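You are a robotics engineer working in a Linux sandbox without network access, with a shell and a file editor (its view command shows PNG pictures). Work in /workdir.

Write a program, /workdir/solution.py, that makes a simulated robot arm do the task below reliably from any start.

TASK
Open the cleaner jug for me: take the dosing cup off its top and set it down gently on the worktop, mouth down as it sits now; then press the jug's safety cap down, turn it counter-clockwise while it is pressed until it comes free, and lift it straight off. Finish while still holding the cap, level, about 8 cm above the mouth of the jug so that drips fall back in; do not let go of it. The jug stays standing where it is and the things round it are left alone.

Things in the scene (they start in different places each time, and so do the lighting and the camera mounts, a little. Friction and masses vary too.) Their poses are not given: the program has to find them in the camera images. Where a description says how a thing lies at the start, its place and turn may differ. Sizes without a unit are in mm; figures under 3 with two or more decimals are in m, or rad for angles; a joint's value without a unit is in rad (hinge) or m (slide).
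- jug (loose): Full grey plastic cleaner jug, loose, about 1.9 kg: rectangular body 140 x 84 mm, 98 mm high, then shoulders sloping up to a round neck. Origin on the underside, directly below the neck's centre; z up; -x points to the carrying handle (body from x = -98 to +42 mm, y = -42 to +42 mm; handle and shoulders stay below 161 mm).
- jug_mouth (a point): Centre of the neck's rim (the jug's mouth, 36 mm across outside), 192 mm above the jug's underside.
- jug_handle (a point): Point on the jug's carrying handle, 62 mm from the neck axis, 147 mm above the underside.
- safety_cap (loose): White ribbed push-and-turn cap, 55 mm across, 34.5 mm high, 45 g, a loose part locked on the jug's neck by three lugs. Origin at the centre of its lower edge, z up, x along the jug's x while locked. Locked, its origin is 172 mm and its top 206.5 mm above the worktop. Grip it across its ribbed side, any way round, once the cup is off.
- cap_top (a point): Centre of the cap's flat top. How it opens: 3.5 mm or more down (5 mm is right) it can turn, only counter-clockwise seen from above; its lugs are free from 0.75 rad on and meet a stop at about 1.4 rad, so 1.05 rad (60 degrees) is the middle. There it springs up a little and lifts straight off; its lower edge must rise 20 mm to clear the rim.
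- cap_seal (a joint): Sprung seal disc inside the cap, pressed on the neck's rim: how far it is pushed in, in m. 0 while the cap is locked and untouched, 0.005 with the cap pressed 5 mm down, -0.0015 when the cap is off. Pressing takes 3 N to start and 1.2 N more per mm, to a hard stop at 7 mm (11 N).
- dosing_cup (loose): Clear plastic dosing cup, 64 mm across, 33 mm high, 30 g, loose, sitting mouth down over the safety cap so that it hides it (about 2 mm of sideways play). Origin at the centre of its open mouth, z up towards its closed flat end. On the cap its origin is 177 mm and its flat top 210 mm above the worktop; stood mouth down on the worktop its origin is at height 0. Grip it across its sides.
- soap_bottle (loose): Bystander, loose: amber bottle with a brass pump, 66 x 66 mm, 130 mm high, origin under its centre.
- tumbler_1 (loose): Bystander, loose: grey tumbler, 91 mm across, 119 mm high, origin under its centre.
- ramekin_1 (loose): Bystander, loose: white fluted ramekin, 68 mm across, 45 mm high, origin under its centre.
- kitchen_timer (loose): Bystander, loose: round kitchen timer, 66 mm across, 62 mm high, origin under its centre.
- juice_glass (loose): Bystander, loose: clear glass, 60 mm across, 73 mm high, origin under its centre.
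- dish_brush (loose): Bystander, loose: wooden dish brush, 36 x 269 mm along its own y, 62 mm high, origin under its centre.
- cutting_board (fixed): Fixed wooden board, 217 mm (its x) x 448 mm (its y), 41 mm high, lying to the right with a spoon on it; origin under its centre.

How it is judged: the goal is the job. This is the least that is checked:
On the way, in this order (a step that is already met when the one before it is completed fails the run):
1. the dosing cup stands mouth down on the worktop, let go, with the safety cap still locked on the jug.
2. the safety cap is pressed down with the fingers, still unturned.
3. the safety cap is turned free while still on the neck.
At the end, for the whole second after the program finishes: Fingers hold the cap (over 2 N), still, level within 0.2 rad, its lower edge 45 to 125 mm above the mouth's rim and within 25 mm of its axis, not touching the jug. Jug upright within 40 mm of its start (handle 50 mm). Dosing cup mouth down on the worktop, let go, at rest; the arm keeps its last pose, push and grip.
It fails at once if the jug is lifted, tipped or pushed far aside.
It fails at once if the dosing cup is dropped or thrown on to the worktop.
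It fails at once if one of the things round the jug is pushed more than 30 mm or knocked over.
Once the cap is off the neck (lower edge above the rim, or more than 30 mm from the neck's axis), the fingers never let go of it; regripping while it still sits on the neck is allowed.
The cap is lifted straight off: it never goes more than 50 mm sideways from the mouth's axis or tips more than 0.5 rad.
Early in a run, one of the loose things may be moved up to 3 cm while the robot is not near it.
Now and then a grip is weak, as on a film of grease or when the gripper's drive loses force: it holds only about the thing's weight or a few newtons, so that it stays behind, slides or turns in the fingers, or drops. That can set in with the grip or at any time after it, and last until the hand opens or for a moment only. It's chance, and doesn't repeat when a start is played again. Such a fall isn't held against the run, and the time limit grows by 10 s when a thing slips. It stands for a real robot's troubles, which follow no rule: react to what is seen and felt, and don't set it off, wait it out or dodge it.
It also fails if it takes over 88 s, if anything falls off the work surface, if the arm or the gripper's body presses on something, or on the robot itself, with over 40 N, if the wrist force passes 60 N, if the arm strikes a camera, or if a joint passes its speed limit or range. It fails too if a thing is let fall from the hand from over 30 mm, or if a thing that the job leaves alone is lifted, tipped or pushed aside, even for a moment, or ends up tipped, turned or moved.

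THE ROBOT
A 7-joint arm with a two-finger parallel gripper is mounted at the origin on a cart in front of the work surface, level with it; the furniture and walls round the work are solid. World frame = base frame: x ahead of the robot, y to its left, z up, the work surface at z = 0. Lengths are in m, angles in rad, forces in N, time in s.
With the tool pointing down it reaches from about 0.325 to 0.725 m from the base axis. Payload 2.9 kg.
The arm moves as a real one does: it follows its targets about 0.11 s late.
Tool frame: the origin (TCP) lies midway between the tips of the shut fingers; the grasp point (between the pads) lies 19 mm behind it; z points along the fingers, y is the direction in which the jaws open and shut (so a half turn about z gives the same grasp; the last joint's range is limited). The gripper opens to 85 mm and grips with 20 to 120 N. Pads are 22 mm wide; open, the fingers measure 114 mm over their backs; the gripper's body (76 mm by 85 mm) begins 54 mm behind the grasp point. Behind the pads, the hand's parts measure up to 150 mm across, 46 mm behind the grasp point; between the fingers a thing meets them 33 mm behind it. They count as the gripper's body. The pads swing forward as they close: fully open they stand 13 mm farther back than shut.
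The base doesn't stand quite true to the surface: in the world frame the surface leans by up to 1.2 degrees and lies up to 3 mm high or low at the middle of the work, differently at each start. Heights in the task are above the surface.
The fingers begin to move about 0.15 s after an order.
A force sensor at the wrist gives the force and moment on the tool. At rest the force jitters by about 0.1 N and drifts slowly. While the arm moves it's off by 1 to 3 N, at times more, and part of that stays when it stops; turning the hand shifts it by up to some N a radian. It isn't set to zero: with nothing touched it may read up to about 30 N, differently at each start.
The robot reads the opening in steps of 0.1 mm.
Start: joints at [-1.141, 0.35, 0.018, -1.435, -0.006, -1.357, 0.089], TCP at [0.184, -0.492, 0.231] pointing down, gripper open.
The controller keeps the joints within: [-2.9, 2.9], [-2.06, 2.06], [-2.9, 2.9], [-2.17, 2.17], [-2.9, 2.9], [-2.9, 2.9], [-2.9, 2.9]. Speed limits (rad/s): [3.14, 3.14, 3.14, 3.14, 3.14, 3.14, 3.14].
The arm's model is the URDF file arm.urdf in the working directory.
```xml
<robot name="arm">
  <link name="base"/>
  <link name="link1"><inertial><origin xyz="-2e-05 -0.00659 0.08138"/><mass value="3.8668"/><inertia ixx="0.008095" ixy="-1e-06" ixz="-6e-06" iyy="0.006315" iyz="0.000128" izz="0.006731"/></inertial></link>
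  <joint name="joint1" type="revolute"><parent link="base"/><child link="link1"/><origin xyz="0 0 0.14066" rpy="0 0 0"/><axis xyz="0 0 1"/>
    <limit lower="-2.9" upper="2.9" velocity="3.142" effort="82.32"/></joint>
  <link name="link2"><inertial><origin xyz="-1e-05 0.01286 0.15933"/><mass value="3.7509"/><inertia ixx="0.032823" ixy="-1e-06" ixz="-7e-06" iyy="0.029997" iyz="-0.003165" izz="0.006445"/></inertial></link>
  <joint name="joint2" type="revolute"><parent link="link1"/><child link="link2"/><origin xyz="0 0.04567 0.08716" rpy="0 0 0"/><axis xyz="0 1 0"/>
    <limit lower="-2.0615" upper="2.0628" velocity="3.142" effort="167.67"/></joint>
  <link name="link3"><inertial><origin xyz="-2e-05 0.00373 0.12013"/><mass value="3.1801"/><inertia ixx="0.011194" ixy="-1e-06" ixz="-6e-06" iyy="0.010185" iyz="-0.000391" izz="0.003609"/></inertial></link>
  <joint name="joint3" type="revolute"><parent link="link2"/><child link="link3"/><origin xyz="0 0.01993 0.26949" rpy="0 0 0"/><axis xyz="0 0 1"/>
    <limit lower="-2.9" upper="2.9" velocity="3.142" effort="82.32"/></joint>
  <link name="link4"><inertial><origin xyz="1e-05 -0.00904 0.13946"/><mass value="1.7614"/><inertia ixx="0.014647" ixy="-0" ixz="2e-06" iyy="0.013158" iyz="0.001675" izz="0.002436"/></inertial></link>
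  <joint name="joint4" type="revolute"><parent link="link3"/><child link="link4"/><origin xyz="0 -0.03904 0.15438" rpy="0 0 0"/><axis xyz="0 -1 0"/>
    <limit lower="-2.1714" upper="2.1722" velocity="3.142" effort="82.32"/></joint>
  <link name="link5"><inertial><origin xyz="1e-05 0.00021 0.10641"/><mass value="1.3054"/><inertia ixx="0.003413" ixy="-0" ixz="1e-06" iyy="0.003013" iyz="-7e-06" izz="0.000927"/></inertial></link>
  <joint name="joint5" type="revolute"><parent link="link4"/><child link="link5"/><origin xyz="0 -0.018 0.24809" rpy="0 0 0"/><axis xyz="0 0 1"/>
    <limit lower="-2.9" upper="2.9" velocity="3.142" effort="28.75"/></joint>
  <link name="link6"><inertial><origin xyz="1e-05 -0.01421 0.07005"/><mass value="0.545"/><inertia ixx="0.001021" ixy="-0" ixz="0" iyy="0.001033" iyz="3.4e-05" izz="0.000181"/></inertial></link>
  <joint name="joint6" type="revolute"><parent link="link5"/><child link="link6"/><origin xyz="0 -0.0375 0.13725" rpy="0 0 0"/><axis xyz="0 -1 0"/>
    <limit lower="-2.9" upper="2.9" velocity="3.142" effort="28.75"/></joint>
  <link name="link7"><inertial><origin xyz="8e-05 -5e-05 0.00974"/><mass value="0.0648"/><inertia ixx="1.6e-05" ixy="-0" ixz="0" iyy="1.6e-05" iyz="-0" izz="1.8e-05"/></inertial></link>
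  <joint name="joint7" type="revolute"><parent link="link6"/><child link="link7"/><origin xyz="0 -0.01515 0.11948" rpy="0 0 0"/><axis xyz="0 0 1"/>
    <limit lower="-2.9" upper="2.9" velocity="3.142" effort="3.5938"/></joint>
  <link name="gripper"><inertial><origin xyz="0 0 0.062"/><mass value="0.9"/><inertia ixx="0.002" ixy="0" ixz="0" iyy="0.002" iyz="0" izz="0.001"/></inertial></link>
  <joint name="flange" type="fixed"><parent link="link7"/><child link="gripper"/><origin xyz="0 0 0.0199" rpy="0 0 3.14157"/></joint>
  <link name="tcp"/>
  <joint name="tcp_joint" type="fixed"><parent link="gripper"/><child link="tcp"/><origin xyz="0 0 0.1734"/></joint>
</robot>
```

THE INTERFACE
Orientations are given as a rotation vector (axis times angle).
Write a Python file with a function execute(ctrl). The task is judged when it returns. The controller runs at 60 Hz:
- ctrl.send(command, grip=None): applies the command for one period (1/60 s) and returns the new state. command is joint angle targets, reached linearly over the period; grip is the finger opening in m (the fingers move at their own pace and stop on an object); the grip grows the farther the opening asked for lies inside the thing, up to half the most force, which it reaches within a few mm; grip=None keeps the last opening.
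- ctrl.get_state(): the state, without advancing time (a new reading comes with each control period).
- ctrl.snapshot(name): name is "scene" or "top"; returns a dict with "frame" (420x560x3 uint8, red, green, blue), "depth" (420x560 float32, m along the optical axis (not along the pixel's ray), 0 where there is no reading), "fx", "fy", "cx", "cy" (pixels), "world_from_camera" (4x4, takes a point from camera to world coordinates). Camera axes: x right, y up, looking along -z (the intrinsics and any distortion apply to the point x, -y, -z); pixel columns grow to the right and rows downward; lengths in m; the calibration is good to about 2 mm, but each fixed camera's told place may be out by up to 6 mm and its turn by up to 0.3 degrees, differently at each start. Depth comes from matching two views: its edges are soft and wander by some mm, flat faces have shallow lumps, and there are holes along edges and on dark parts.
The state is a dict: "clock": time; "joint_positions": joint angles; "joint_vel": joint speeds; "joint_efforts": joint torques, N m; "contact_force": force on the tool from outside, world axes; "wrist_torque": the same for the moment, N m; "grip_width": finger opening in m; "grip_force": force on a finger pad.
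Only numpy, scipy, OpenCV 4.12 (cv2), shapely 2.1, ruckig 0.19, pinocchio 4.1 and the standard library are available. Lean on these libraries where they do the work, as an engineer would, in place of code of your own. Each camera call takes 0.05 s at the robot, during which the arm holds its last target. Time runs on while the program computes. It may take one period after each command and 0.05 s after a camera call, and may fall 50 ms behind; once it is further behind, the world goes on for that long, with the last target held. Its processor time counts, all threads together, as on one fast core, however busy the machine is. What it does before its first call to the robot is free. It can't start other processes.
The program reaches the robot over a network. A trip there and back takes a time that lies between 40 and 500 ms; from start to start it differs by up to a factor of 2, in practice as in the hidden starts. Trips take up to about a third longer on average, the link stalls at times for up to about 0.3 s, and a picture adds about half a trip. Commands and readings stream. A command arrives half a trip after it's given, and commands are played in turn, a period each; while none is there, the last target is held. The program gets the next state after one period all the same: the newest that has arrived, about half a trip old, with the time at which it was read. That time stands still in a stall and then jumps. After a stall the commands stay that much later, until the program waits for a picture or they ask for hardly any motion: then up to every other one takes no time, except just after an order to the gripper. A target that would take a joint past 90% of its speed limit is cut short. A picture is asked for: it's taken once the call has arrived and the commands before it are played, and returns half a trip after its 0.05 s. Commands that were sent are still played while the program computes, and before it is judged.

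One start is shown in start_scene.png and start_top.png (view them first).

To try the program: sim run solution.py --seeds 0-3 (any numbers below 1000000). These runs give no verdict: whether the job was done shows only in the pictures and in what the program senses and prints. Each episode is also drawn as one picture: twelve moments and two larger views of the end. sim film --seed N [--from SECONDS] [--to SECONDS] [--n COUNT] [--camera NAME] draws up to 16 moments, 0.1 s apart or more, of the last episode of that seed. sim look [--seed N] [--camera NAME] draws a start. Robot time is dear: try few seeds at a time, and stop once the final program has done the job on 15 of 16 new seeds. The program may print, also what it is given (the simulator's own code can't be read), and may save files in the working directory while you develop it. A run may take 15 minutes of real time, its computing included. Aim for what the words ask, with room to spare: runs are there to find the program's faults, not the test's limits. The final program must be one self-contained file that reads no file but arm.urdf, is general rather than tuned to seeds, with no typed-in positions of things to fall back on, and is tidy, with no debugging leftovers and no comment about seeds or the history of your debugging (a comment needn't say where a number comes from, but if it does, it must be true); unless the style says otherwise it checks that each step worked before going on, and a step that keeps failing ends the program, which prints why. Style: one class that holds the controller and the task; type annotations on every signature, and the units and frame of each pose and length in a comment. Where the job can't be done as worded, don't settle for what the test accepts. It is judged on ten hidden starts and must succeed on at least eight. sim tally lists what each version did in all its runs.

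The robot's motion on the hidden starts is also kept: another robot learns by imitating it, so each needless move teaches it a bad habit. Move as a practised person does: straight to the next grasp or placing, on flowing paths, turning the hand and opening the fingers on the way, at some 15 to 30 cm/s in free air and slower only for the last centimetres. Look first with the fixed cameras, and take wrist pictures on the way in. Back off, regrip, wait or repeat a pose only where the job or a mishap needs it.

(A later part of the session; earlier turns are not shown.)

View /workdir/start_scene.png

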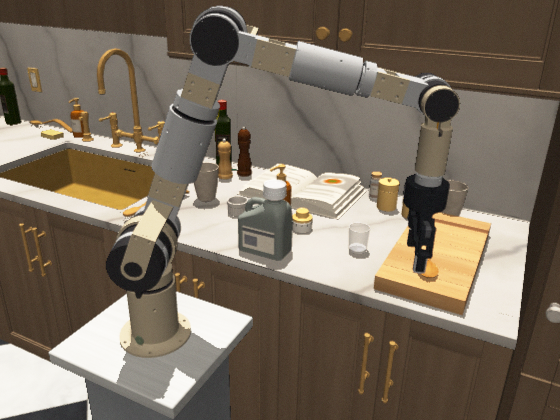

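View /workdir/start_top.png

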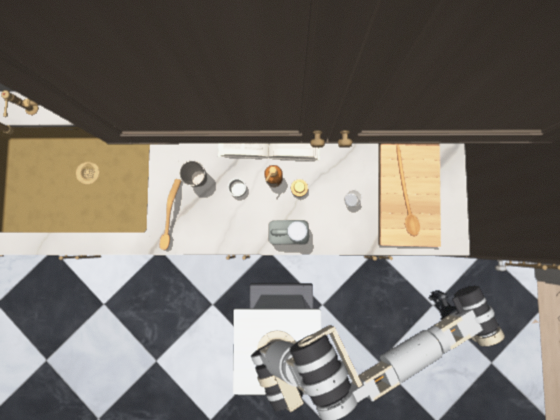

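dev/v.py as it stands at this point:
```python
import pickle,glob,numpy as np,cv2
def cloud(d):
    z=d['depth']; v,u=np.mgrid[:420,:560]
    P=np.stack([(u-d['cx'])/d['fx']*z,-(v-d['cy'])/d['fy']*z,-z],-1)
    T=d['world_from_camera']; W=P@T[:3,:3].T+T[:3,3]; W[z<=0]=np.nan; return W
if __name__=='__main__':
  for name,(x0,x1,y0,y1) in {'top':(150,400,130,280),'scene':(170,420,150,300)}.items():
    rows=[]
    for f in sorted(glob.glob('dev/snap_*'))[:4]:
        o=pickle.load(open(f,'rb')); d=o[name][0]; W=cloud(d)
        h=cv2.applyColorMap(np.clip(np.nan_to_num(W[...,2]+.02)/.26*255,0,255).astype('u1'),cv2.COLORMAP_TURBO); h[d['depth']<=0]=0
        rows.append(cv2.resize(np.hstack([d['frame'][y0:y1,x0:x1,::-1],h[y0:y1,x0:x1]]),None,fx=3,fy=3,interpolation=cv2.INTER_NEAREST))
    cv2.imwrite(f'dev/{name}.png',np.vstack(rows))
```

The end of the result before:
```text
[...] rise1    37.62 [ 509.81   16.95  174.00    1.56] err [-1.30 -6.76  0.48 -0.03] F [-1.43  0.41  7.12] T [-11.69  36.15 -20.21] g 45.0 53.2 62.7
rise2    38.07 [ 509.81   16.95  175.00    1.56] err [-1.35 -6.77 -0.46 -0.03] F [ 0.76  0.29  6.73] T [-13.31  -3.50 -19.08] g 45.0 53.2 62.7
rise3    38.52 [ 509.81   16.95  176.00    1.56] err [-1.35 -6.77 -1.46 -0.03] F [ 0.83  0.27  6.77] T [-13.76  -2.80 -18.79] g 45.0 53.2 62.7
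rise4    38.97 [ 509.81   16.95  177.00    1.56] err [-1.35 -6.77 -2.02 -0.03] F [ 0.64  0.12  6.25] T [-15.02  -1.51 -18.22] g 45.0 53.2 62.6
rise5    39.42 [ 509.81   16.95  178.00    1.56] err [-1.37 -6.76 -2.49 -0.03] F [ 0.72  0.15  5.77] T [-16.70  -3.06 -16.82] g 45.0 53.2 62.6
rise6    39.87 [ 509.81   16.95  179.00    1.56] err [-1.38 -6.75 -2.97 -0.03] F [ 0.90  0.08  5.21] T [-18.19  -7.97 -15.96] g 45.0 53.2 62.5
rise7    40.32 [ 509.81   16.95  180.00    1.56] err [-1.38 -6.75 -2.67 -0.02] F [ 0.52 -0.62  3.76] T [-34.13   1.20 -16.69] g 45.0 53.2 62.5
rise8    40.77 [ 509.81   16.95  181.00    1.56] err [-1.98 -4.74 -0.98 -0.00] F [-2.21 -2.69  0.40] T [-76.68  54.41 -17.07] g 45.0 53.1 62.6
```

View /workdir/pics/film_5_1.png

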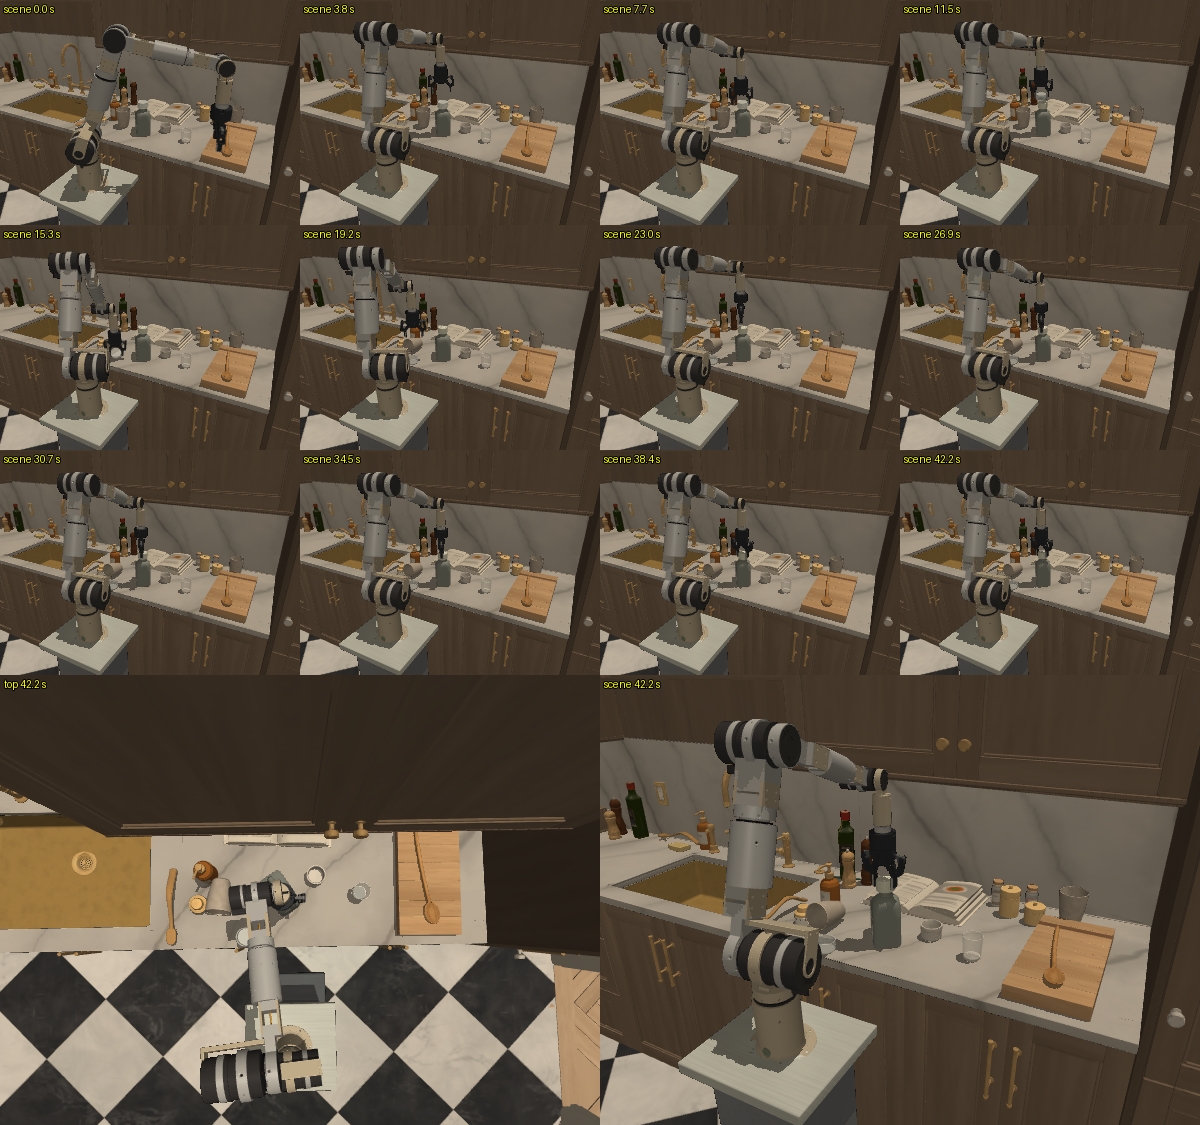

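```bash
cd /workdir; sim film --seed 1 --from 13 --to 19.5 --n 8; cat > dev/z2.py <<'E'
import sys; sys.path.insert(0,'dev')
from v import *
L,P=pickle.load(open(sys.argv[1],'rb'))
cols=[]
for tag,sc,top,s in P[:8]:
    a=sc['frame'][110:240,225:305,::-1]; W=cloud(sc)
    h=cv2.applyColorMap(np.clip((sc['depth']-1.2)/.5*255,0,255).astype('u1'),cv2.COLORMAP_TURBO); h[sc['depth']<=0]=0
    cols.append(cv2.resize(np.vstack([a,h[110:240,225:305],top['frame'][150:260,225:305,::-1]]),None,fx=3,fy=3,interpolation=cv2.INTER_NEAREST))
cv2.imwrite('dev/z.png',np.hstack(cols))
E
python3 dev/z2.py dev/exp1_16.pkl; ls -t pics | head -1
```

View /workdir/dev/z.png

```text
picture: /workdir/pics/part_0_1.png
part_0_1.png
```

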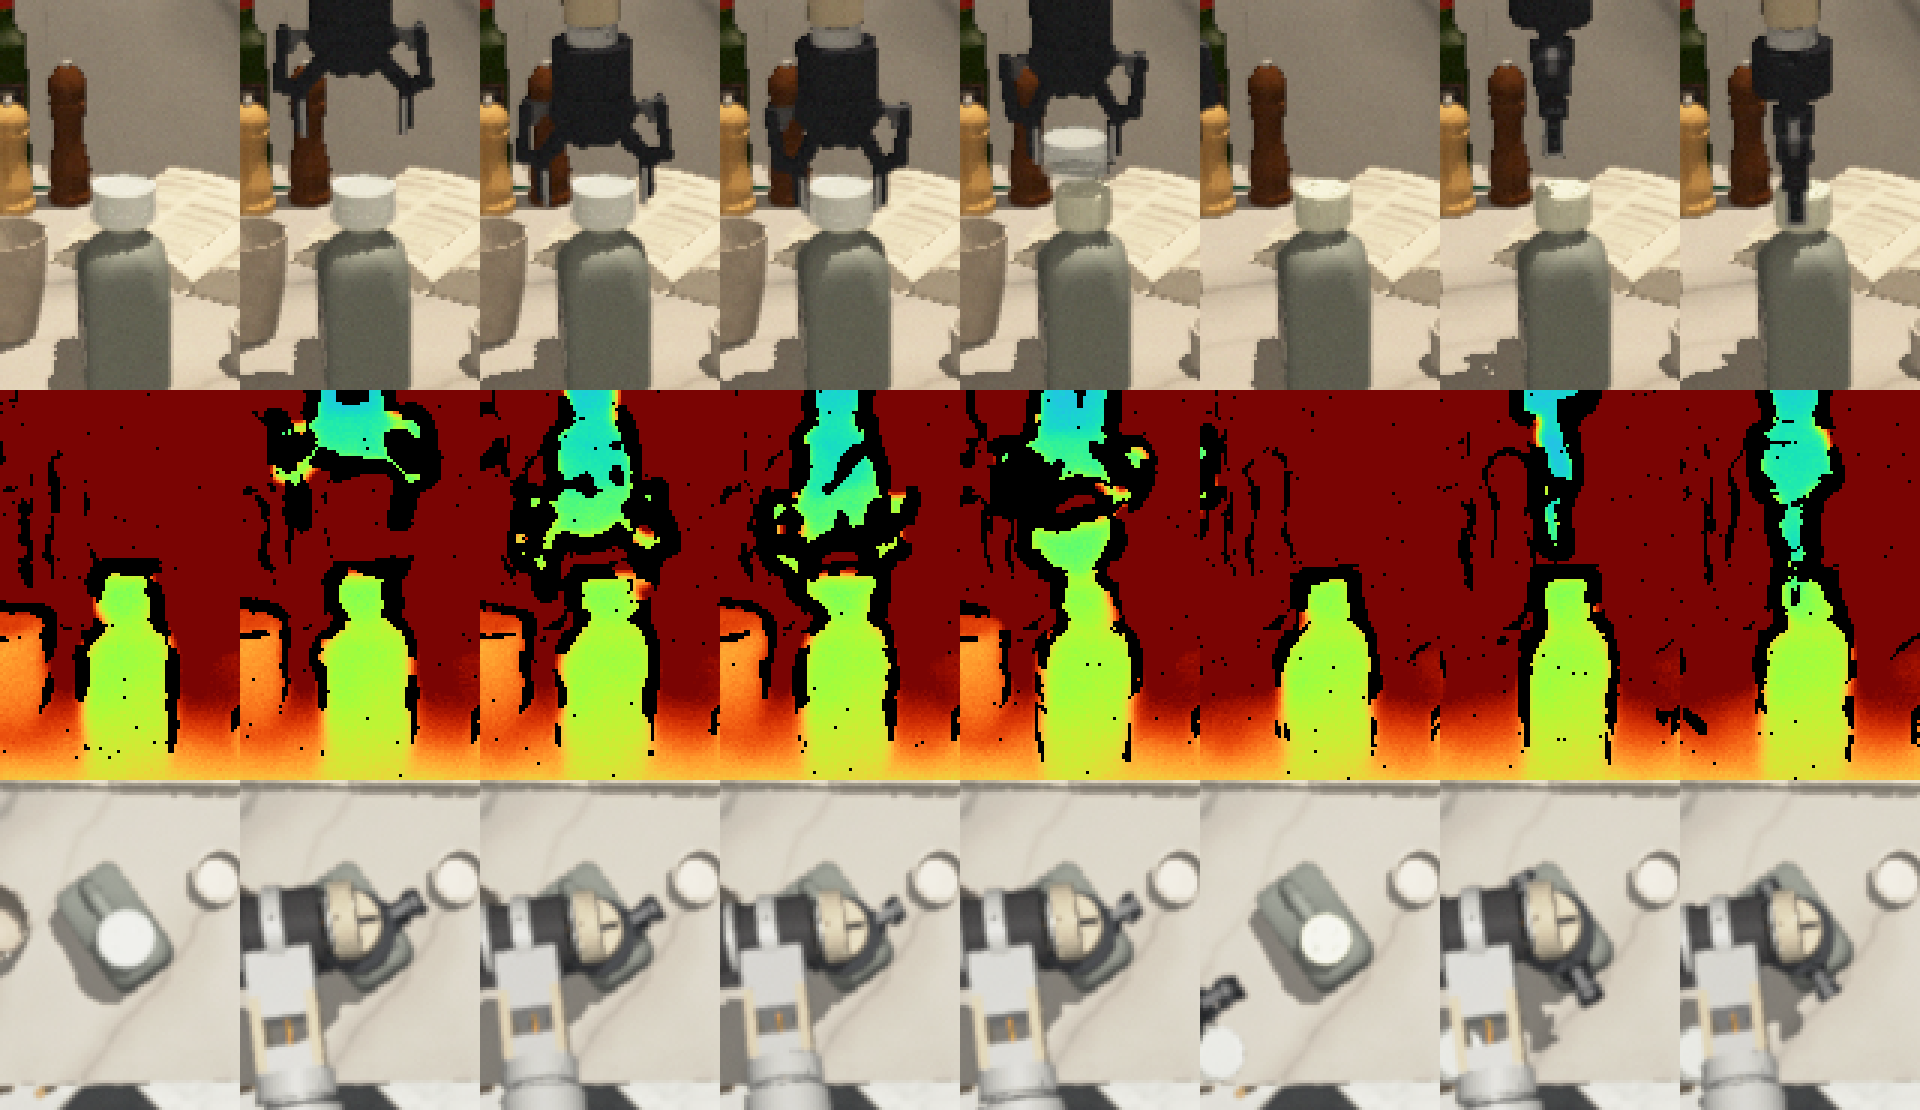

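View /workdir/pics/part_0_1.png

```bash
cd /workdir; python3 - <<'E'
import pickle,numpy as np
np.set_printoptions(precision=1,suppress=True,linewidth=200,sign=' ',floatmode='fixed')
L,P=pickle.load(open('dev/exp1_16.pkl','rb')); F0=L[0][4]
k=np.array([1000,1000,1000,100])
for i,l in enumerate(L):
    if (l[0] in('go',) and i%12==0) or (l[0] in('hover','lower','lift') and i%5==0) or 14<l[1]<14.6 and i%3==0: print('%-6s %.2f'%l[:2],l[2]*k,'err',(l[3]-l[2])*k,'F',l[4]-F0,'%.1f %.1f'%(l[7]*1e3,l[8]),(l[10]-l[9])*1000)
E
```

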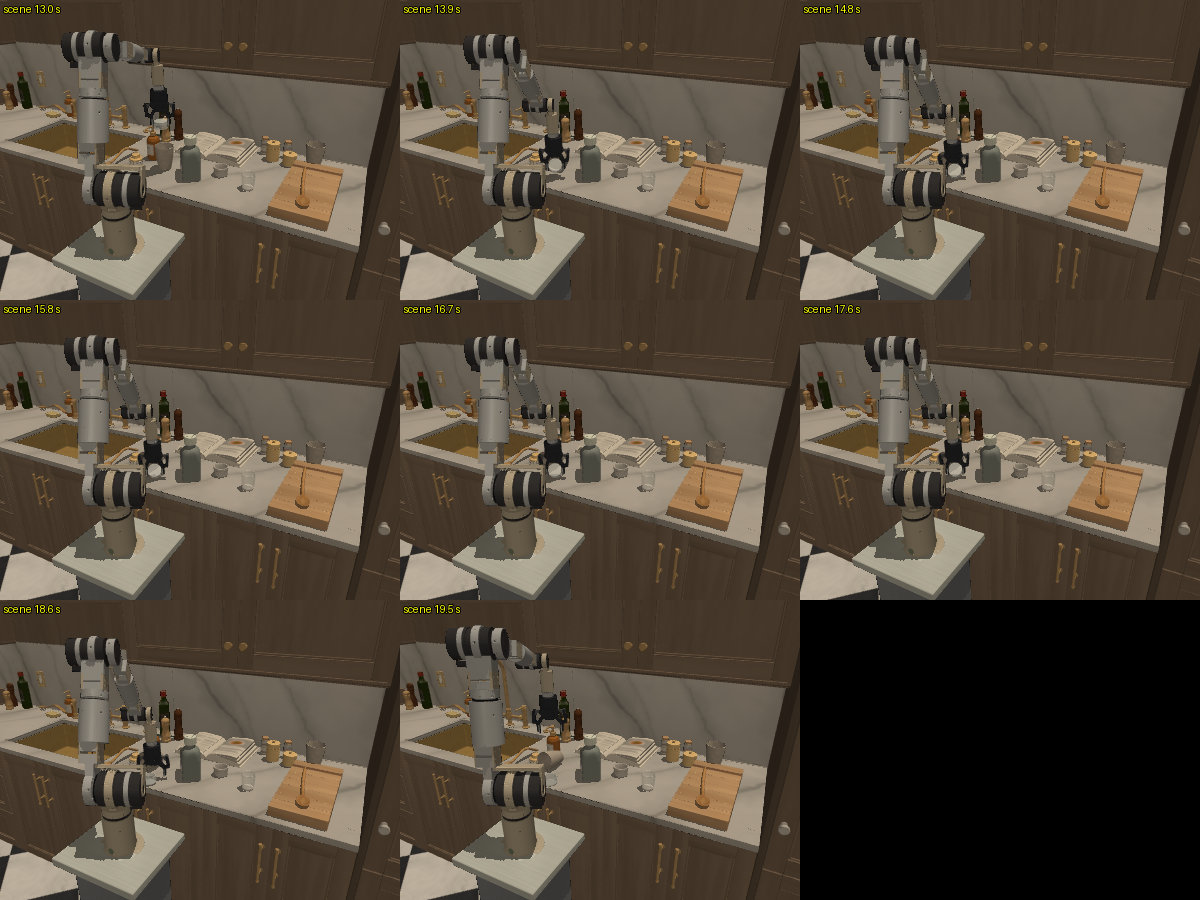

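```text
go     0.40 [ 185.9 -490.9  230.8   35.6] err [-0.1 -0.1  0.1 -0.0] F [ 0.0  0.0  0.0] 85.4 0.0 [-4.2  0.8 -0.1  2.3  6.8 -1.9 -5.4]
go     0.60 [ 187.2 -488.8  230.8   36.3] err [-1.4 -2.2  0.2 -1.0] F [ 0.0  0.1 -0.2] 85.4 0.0 [-8.1  4.1 -0.0  6.9  6.7 -3.1  0.7]
go     0.80 [ 194.3 -477.6  231.3   40.1] err [ -7.1 -13.3   1.6  -4.3] F [-0.3 -0.6  0.2] 85.0 0.0 [-25.0  18.3   0.3  29.8   2.1  -6.3  17.6]
go     1.00 [ 210.0 -453.0  232.2   48.5] err [-16.0 -26.4  -0.1  -8.8] F [-0.2 -0.6  0.6] 85.0 0.0 [-52.8  39.7   0.3  53.3   0.1 -11.2  35.3]
go     1.20 [ 235.2 -413.6  233.7   61.8] err [-25.9 -41.5  -1.1 -14.0] F [-0.2 -0.3 -0.6] 85.0 0.0 [-90.1  57.6   0.2  71.7  -1.1 -13.1  50.0]
go     1.40 [ 268.7 -360.9  235.7   79.7] err [-35.1 -56.0  -1.4 -18.9] F [ 0.7  0.4 -0.6] 85.0 0.0 [-133.5   63.9    0.2   75.0   -2.5   -9.8   55.5]
go     1.60 [ 308.5 -298.6  238.0  100.9] err [-42.1 -67.1  -1.5 -22.5] F [-0.8  2.1 -1.5] 85.0 0.0 [-175.1   52.6    0.2   57.5   -3.6   -3.0   50.8]
go     1.80 [ 351.4 -231.3  240.6  123.7] err [-45.7 -73.2  -1.4 -24.4] F [-0.8  1.6  1.4] 85.0 0.0 [-201.3   23.7    0.2   22.6   -4.0    3.7   44.1]
go     2.00 [ 394.1 -164.4  243.1  146.4] err [-44.7 -73.9  -1.3 -24.4] F [ 0.4  1.2 -0.9] 85.0 0.0 [-200.0  -13.6    0.2  -19.3   -3.7   12.1   45.0]
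go     2.20 [ 433.0 -103.4  245.4  167.2] err [-44.1 -66.1  -1.6 -22.2] F [ 1.6  2.4 -1.6] 85.0 0.0 [-169.9  -50.0    0.2  -62.5   -2.8   15.5   53.3]
go     2.40 [465.3 -52.8 247.4 184.4] err [-36.8 -52.4  -0.7 -17.9] F [ 0.8  0.5  1.3] 85.0 0.0 [-121.5  -65.3    0.6  -80.7   -1.6   19.4   58.4]
go     2.60 [488.9 -15.8 248.8 196.9] err [-28.1 -37.1  -0.1 -12.9] F [-0.1  2.9  0.6] 85.0 0.0 [-77.6 -61.5   0.8 -77.8  -0.5  20.0  52.4]
go     2.80 [ 503.1    6.5  249.6  204.5] err [-18.5 -20.6   0.5  -7.5] F [ 0.1  1.8  1.1] 85.0 0.0 [-39.8 -45.6   0.8 -58.0   0.2  16.0  36.0]
go     3.00 [ 509.0   15.7  250.0  207.6] err [-8.4 -7.6  0.6 -3.0] F [-0.3  1.9 -0.2] 85.0 0.0 [-14.3 -22.2   0.9 -27.8   0.5   7.9  16.7]
hover  3.23 [ 509.8   17.0  250.0  208.1] err [-1.3 -0.2  0.0 -0.2] F [ 0.4  2.1 -0.4] 85.0 0.0 [-1.1 -3.4  0.8 -4.3  0.5  1.2  2.0]
hover  3.32 [ 509.8   17.0  250.0  208.1] err [-0.5  0.3 -0.0 -0.0] F [ 0.0  2.0 -0.2] 85.0 0.0 [-0.3 -1.3  0.8 -1.7  0.5  0.5  0.5]
hover  3.40 [ 509.8   17.0  250.0  208.1] err [-0.2  0.3 -0.0  0.0] F [ 0.1  1.8  0.1] 85.0 0.0 [-0.3 -0.6  0.8 -0.7  0.5  0.2  0.0]
hover  3.48 [ 509.8   17.0  250.0  208.1] err [-0.1  0.4 -0.0  0.0] F [ 0.1  2.0 -0.1] 85.0 0.0 [-0.3 -0.3  0.8 -0.4  0.5  0.1 -0.1]
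hover  3.57 [ 509.8   17.0  250.0  208.1] err [-0.1  0.4 -0.0  0.0] F [-0.0  1.9 -0.2] 85.0 0.0 [-0.2 -0.2  0.8 -0.2  0.5  0.0 -0.1]
hover  3.65 [ 509.8   17.0  250.0  208.1] err [-0.0  0.4 -0.0  0.0] F [ 0.0  1.9 -0.2] 85.0 0.0 [-0.3 -0.1  0.8 -0.2  0.5  0.0 -0.1]
hover  3.73 [ 509.8   17.0  250.0  208.1] err [-0.0  0.4 -0.0  0.0] F [-0.0  1.9 -0.1] 85.0 0.0 [-0.3 -0.1  0.8 -0.1  0.5  0.0 -0.1]
hover  3.82 [ 509.8   17.0  250.0  208.1] err [ 0.0  0.1 -0.0  0.1] F [ 0.2  1.9 -0.2] 85.0 0.0 [-0.3 -0.0  0.8 -0.1 -0.4  0.0 -0.1]
hover  3.90 [ 509.8   17.0  250.0  208.1] err [ 0.0  0.1 -0.0  0.1] F [-0.1  2.1 -0.1] 85.0 0.0 [-0.2 -0.0  0.8 -0.1 -0.4  0.0 -0.1]
hover  3.98 [ 509.8   17.0  250.0  208.1] err [ 0.0  0.1 -0.0  0.1] F [-0.0  2.2 -0.2] 85.0 0.0 [-0.2 -0.0  0.8 -0.1 -0.4  0.0 -0.1]
lift   9.81 [ 509.8   17.0  180.3  208.1] err [ 1.5 -4.6 -0.3 -0.2] F [ 0.8  0.6  3.2] 62.7 64.5 [-8.3  0.6 -0.8 -0.1 -0.6  4.6 -7.3]
lift   9.89 [ 509.8   17.0  182.4  208.1] err [ 1.5 -4.6 -2.4 -0.2] F [ 0.9  0.6  3.2] 62.7 64.5 [-8.3  2.3 -0.8 -3.7 -0.7  9.9 -7.3]
lift   9.97 [ 509.8   17.0  187.6  208.1] err [ 1.5 -4.6 -7.6 -0.2] F [ 0.8  0.7  3.2] 62.7 64.5 [ -8.3   6.4  -0.8 -12.3  -0.8  22.5  -7.2]
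lift   10.06 [ 509.8   17.0  195.5  208.1] err [  1.4  -4.6 -15.5  -0.4] F [ 2.2  1.1  3.1] 62.7 64.5 [ -8.3  12.3  -0.8 -25.6  -1.0  41.6  -5.0]
lift   10.14 [ 509.8   17.0  205.0  208.1] err [ -0.1  -4.6 -24.1  -0.5] F [ 4.3  0.2 -0.3] 62.7 65.3 [ -8.0  19.2  -0.7 -39.3  -1.2  56.0  -3.3]
lift   10.22 [ 509.8   17.0  214.5  208.1] err [ -1.4  -4.2 -28.8  -1.0] F [ 2.8  0.2 -1.5] 62.6 65.5 [ -6.8  23.0  -0.7 -46.6  -1.3  61.1   3.6]
lift   10.31 [ 509.8   17.0  222.4  208.1] err [ -0.8  -3.3 -26.8  -1.4] F [ 3.7 -0.7 -1.2] 62.6 65.5 [ -5.0  20.3  -0.8 -44.9  -1.5  58.5   9.0]
lift   10.39 [ 509.8   17.0  227.6  208.1] err [ -0.6  -2.6 -21.2  -1.0] F [ 1.9 -0.4 -0.8] 62.6 65.5 [ -3.3  14.8  -0.8 -36.9  -1.7  46.9   6.4]
lift   10.47 [ 509.8   17.0  229.7  208.1] err [ -0.9  -1.5 -13.6  -0.6] F [ 0.9 -0.6  0.0] 62.6 65.8 [ -1.2   8.8  -0.8 -24.6  -1.5  29.2   4.4]
lower  12.67 [ 509.7  157.0  229.7  208.1] err [-0.3  0.0  3.0  0.7] F [ 0.3  2.4  0.3] 62.6 65.8 [-3.6 -7.8  3.3 -2.6  1.2  2.0 -7.8]
lower  12.75 [ 508.9  157.0  227.4  208.1] err [ 0.5  2.3  4.2  0.6] F [-0.2  1.8 -0.0] 62.6 65.8 [-0.0 -3.4  3.2  6.9  1.1 -5.6 -2.8]
lower  12.83 [ 507.0  157.0  222.1  208.1] err [ 2.4  2.3  8.7  0.4] F [ 0.1  1.8 -0.4] 62.6 65.8 [ -1.1  -0.1   3.1  23.5   1.1 -20.7  -2.5]
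lower  12.92 [ 503.7  157.0  213.0  208.1] err [  5.8   1.9  17.5   0.2] F [-0.3  1.7  0.0] 62.6 65.8 [ -3.3   2.5   2.3  50.7   1.1 -45.7  -4.1]
lower  13.00 [ 499.0  157.0  200.0  208.1] err [ 10.7   1.5  27.5   0.1] F [ 0.5  1.3  1.1] 62.6 65.8 [ -6.3   4.3   1.3  80.2   1.1 -70.7  -6.6]
lower  13.08 [ 493.1  157.0  183.4  208.1] err [13.8  0.9 35.6 -0.0] F [ 0.1  2.7  0.3] 62.6 65.8 [ -9.2   5.0   0.8 103.7   1.2 -96.4  -9.3]
lower  13.17 [ 486.0  157.0  163.7  208.1] err [16.8  0.7 43.2 -0.1] F [ 0.3  2.6  1.2] 62.6 65.8 [ -11.8    3.4    0.7  123.8    1.4 -120.7  -12.0]
lower  13.25 [ 478.1  157.0  141.9  208.1] err [19.4  0.8 49.9 -0.1] F [ 1.3  2.9  0.4] 62.6 65.8 [ -14.1   -1.4    0.7  137.7    1.7 -140.9  -14.5]
lower  13.33 [ 469.9  157.0  119.0  208.1] err [21.3  0.8 55.2 -0.1] F [ 1.1  2.2 -0.2] 62.6 65.8 [ -16.0  -10.1    0.7  143.8    2.3 -155.5  -16.7]
lower  13.42 [ 461.7  157.0   96.1  208.1] err [22.3  1.0 59.1 -0.1] F [-0.2  1.0 -0.4] 62.6 65.8 [ -17.2  -22.3    0.7  142.2    2.9 -163.4  -18.2]
lower  13.50 [ 453.8  157.0   74.3  208.1] err [22.4  1.3 59.6 -0.1] F [-0.5  2.1 -0.2] 62.6 65.8 [ -17.6  -32.6    0.7  133.8    3.8 -163.7  -19.0]
lower  13.58 [ 446.8  157.0   54.6  208.1] err [ 23.3   0.4  59.9   0.1] F [-8.8  2.0 30.6] 62.6 70.8 [ -16.8  -43.1    0.2  123.7   -1.6 -160.1  -18.3]
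lower  13.67 [ 440.8  157.0   38.0  208.1] err [24.2 -2.1 56.5 -0.2] F [-6.8 -2.8 24.3] 62.7 79.3 [ -15.4  -48.4   -5.1  108.7   -4.9 -145.0  -16.7]
lower  13.75 [ 436.1  157.0   25.0  208.1] err [21.8 -6.4 47.8 -1.1] F [-5.0 -1.8 22.4] 62.7 79.8 [ -19.3  -46.3   -8.2   87.2   -4.1 -123.9  -14.8]
lower  13.83 [ 432.8  157.0   15.9  208.1] err [15.0 -6.5 34.3 -1.5] F [-0.6  1.1 -3.0] 62.6 77.7 [-20.8 -36.3  -6.1  61.8   4.7 -96.1 -15.4]
lower  13.92 [ 430.9  157.0   10.6  208.1] err [10.3 -0.6 23.8 -0.5] F [-1.2  3.8 -0.8] 62.6 77.7 [-11.8 -26.6  -0.5  42.8   5.3 -66.1 -11.8]
lower  14.00 [ 430.1  157.0    8.3  208.1] err [ 5.9  0.9 14.5 -0.1] F [ 0.1  1.4 -0.8] 62.6 77.6 [ -4.7 -16.6  -0.8  26.4   5.1 -41.4  -8.3]
lower  14.02 [ 430.1  157.0    8.2  208.1] err [ 5.4  0.4 12.9 -0.2] F [ 0.2  0.7 -1.1] 62.6 77.6 [ -5.4 -14.7  -0.8  23.5   5.1 -36.8  -7.6]
lower  14.07 [ 430.0  157.0    8.0  208.1] err [ 4.2 -1.0  8.4 -0.5] F [-0.1  1.4 -0.6] 62.6 77.6 [ -6.8  -9.4  -0.8  15.9   4.4 -23.9  -5.4]
lower  14.08 [ 430.0  157.0    8.0  208.1] err [ 3.9 -1.4  7.1 -0.6] F [ 0.6  1.6 -0.7] 62.6 77.6 [ -7.1  -7.9  -0.8  13.6   4.0 -20.3  -4.8]
h      14.12 [ 430.0  157.0    8.0  208.1] err [ 3.3 -2.0  5.0 -0.7] F [ 0.4  1.6 -0.9] 62.6 77.6 [ -7.4  -5.4  -0.8   9.9   3.3 -14.1  -3.7]
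h      14.17 [ 430.0  157.0    8.0  208.1] err [ 3.3 -2.0  4.0 -0.7] F [-1.8  1.6 16.2] 62.7 79.2 [-6.8 -4.4 -0.9  7.6  2.0 -9.1 -2.5]
h      14.22 [ 430.0  157.0    8.0  208.1] err [ 3.5 -1.8  3.8 -0.3] F [-2.8  0.3 20.8] 62.7 79.7 [-5.2 -4.2 -1.0  6.7 -0.9 -7.2 -2.0]
h      14.27 [ 430.0  157.0    8.0  208.1] err [ 3.5 -1.8  3.7 -0.1] F [-3.4  0.2 21.8] 62.7 79.8 [-4.0 -4.3 -1.0  6.0 -3.3 -6.3 -1.7]
h      14.32 [ 430.0  157.0    8.0  208.1] err [ 3.5 -1.7  3.7  0.1] F [-3.7  0.2 22.0] 62.7 79.9 [-3.2 -4.3 -1.0  5.7 -5.0 -5.8 -1.2]
h      14.37 [ 430.0  157.0    8.0  208.1] err [ 4.1 -1.5  3.7  0.2] F [-2.3  0.9 20.4] 62.7 79.9 [-2.7 -4.2 -1.0  5.7 -6.1 -4.2 -1.2]
h      14.42 [ 430.0  157.0    8.0  208.1] err [ 4.3 -1.3  3.7  0.3] F [-2.1  0.9 19.3] 62.7 79.8 [-2.4 -4.2 -1.0  5.7 -6.9 -3.4 -1.2]
h      14.47 [ 430.0  157.0    8.0  208.1] err [ 4.4 -1.3  3.7  0.3] F [-1.9  1.0 19.0] 62.7 79.8 [-2.2 -4.2 -1.0  5.7 -7.3 -3.1 -1.2]
h      14.52 [ 430.0  157.0    8.0  208.1] err [ 4.5 -1.3  3.7  0.3] F [-1.9  0.9 19.0] 62.7 79.8 [-2.2 -4.2 -1.0  5.7 -7.3 -3.0 -1.2]
h      14.57 [ 430.0  157.0    8.0  208.1] err [ 4.5 -1.3  3.7  0.3] F [-2.0  0.9 19.0] 62.7 79.8 [-2.2 -4.2 -1.0  5.7 -7.3 -3.0 -1.2]
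```

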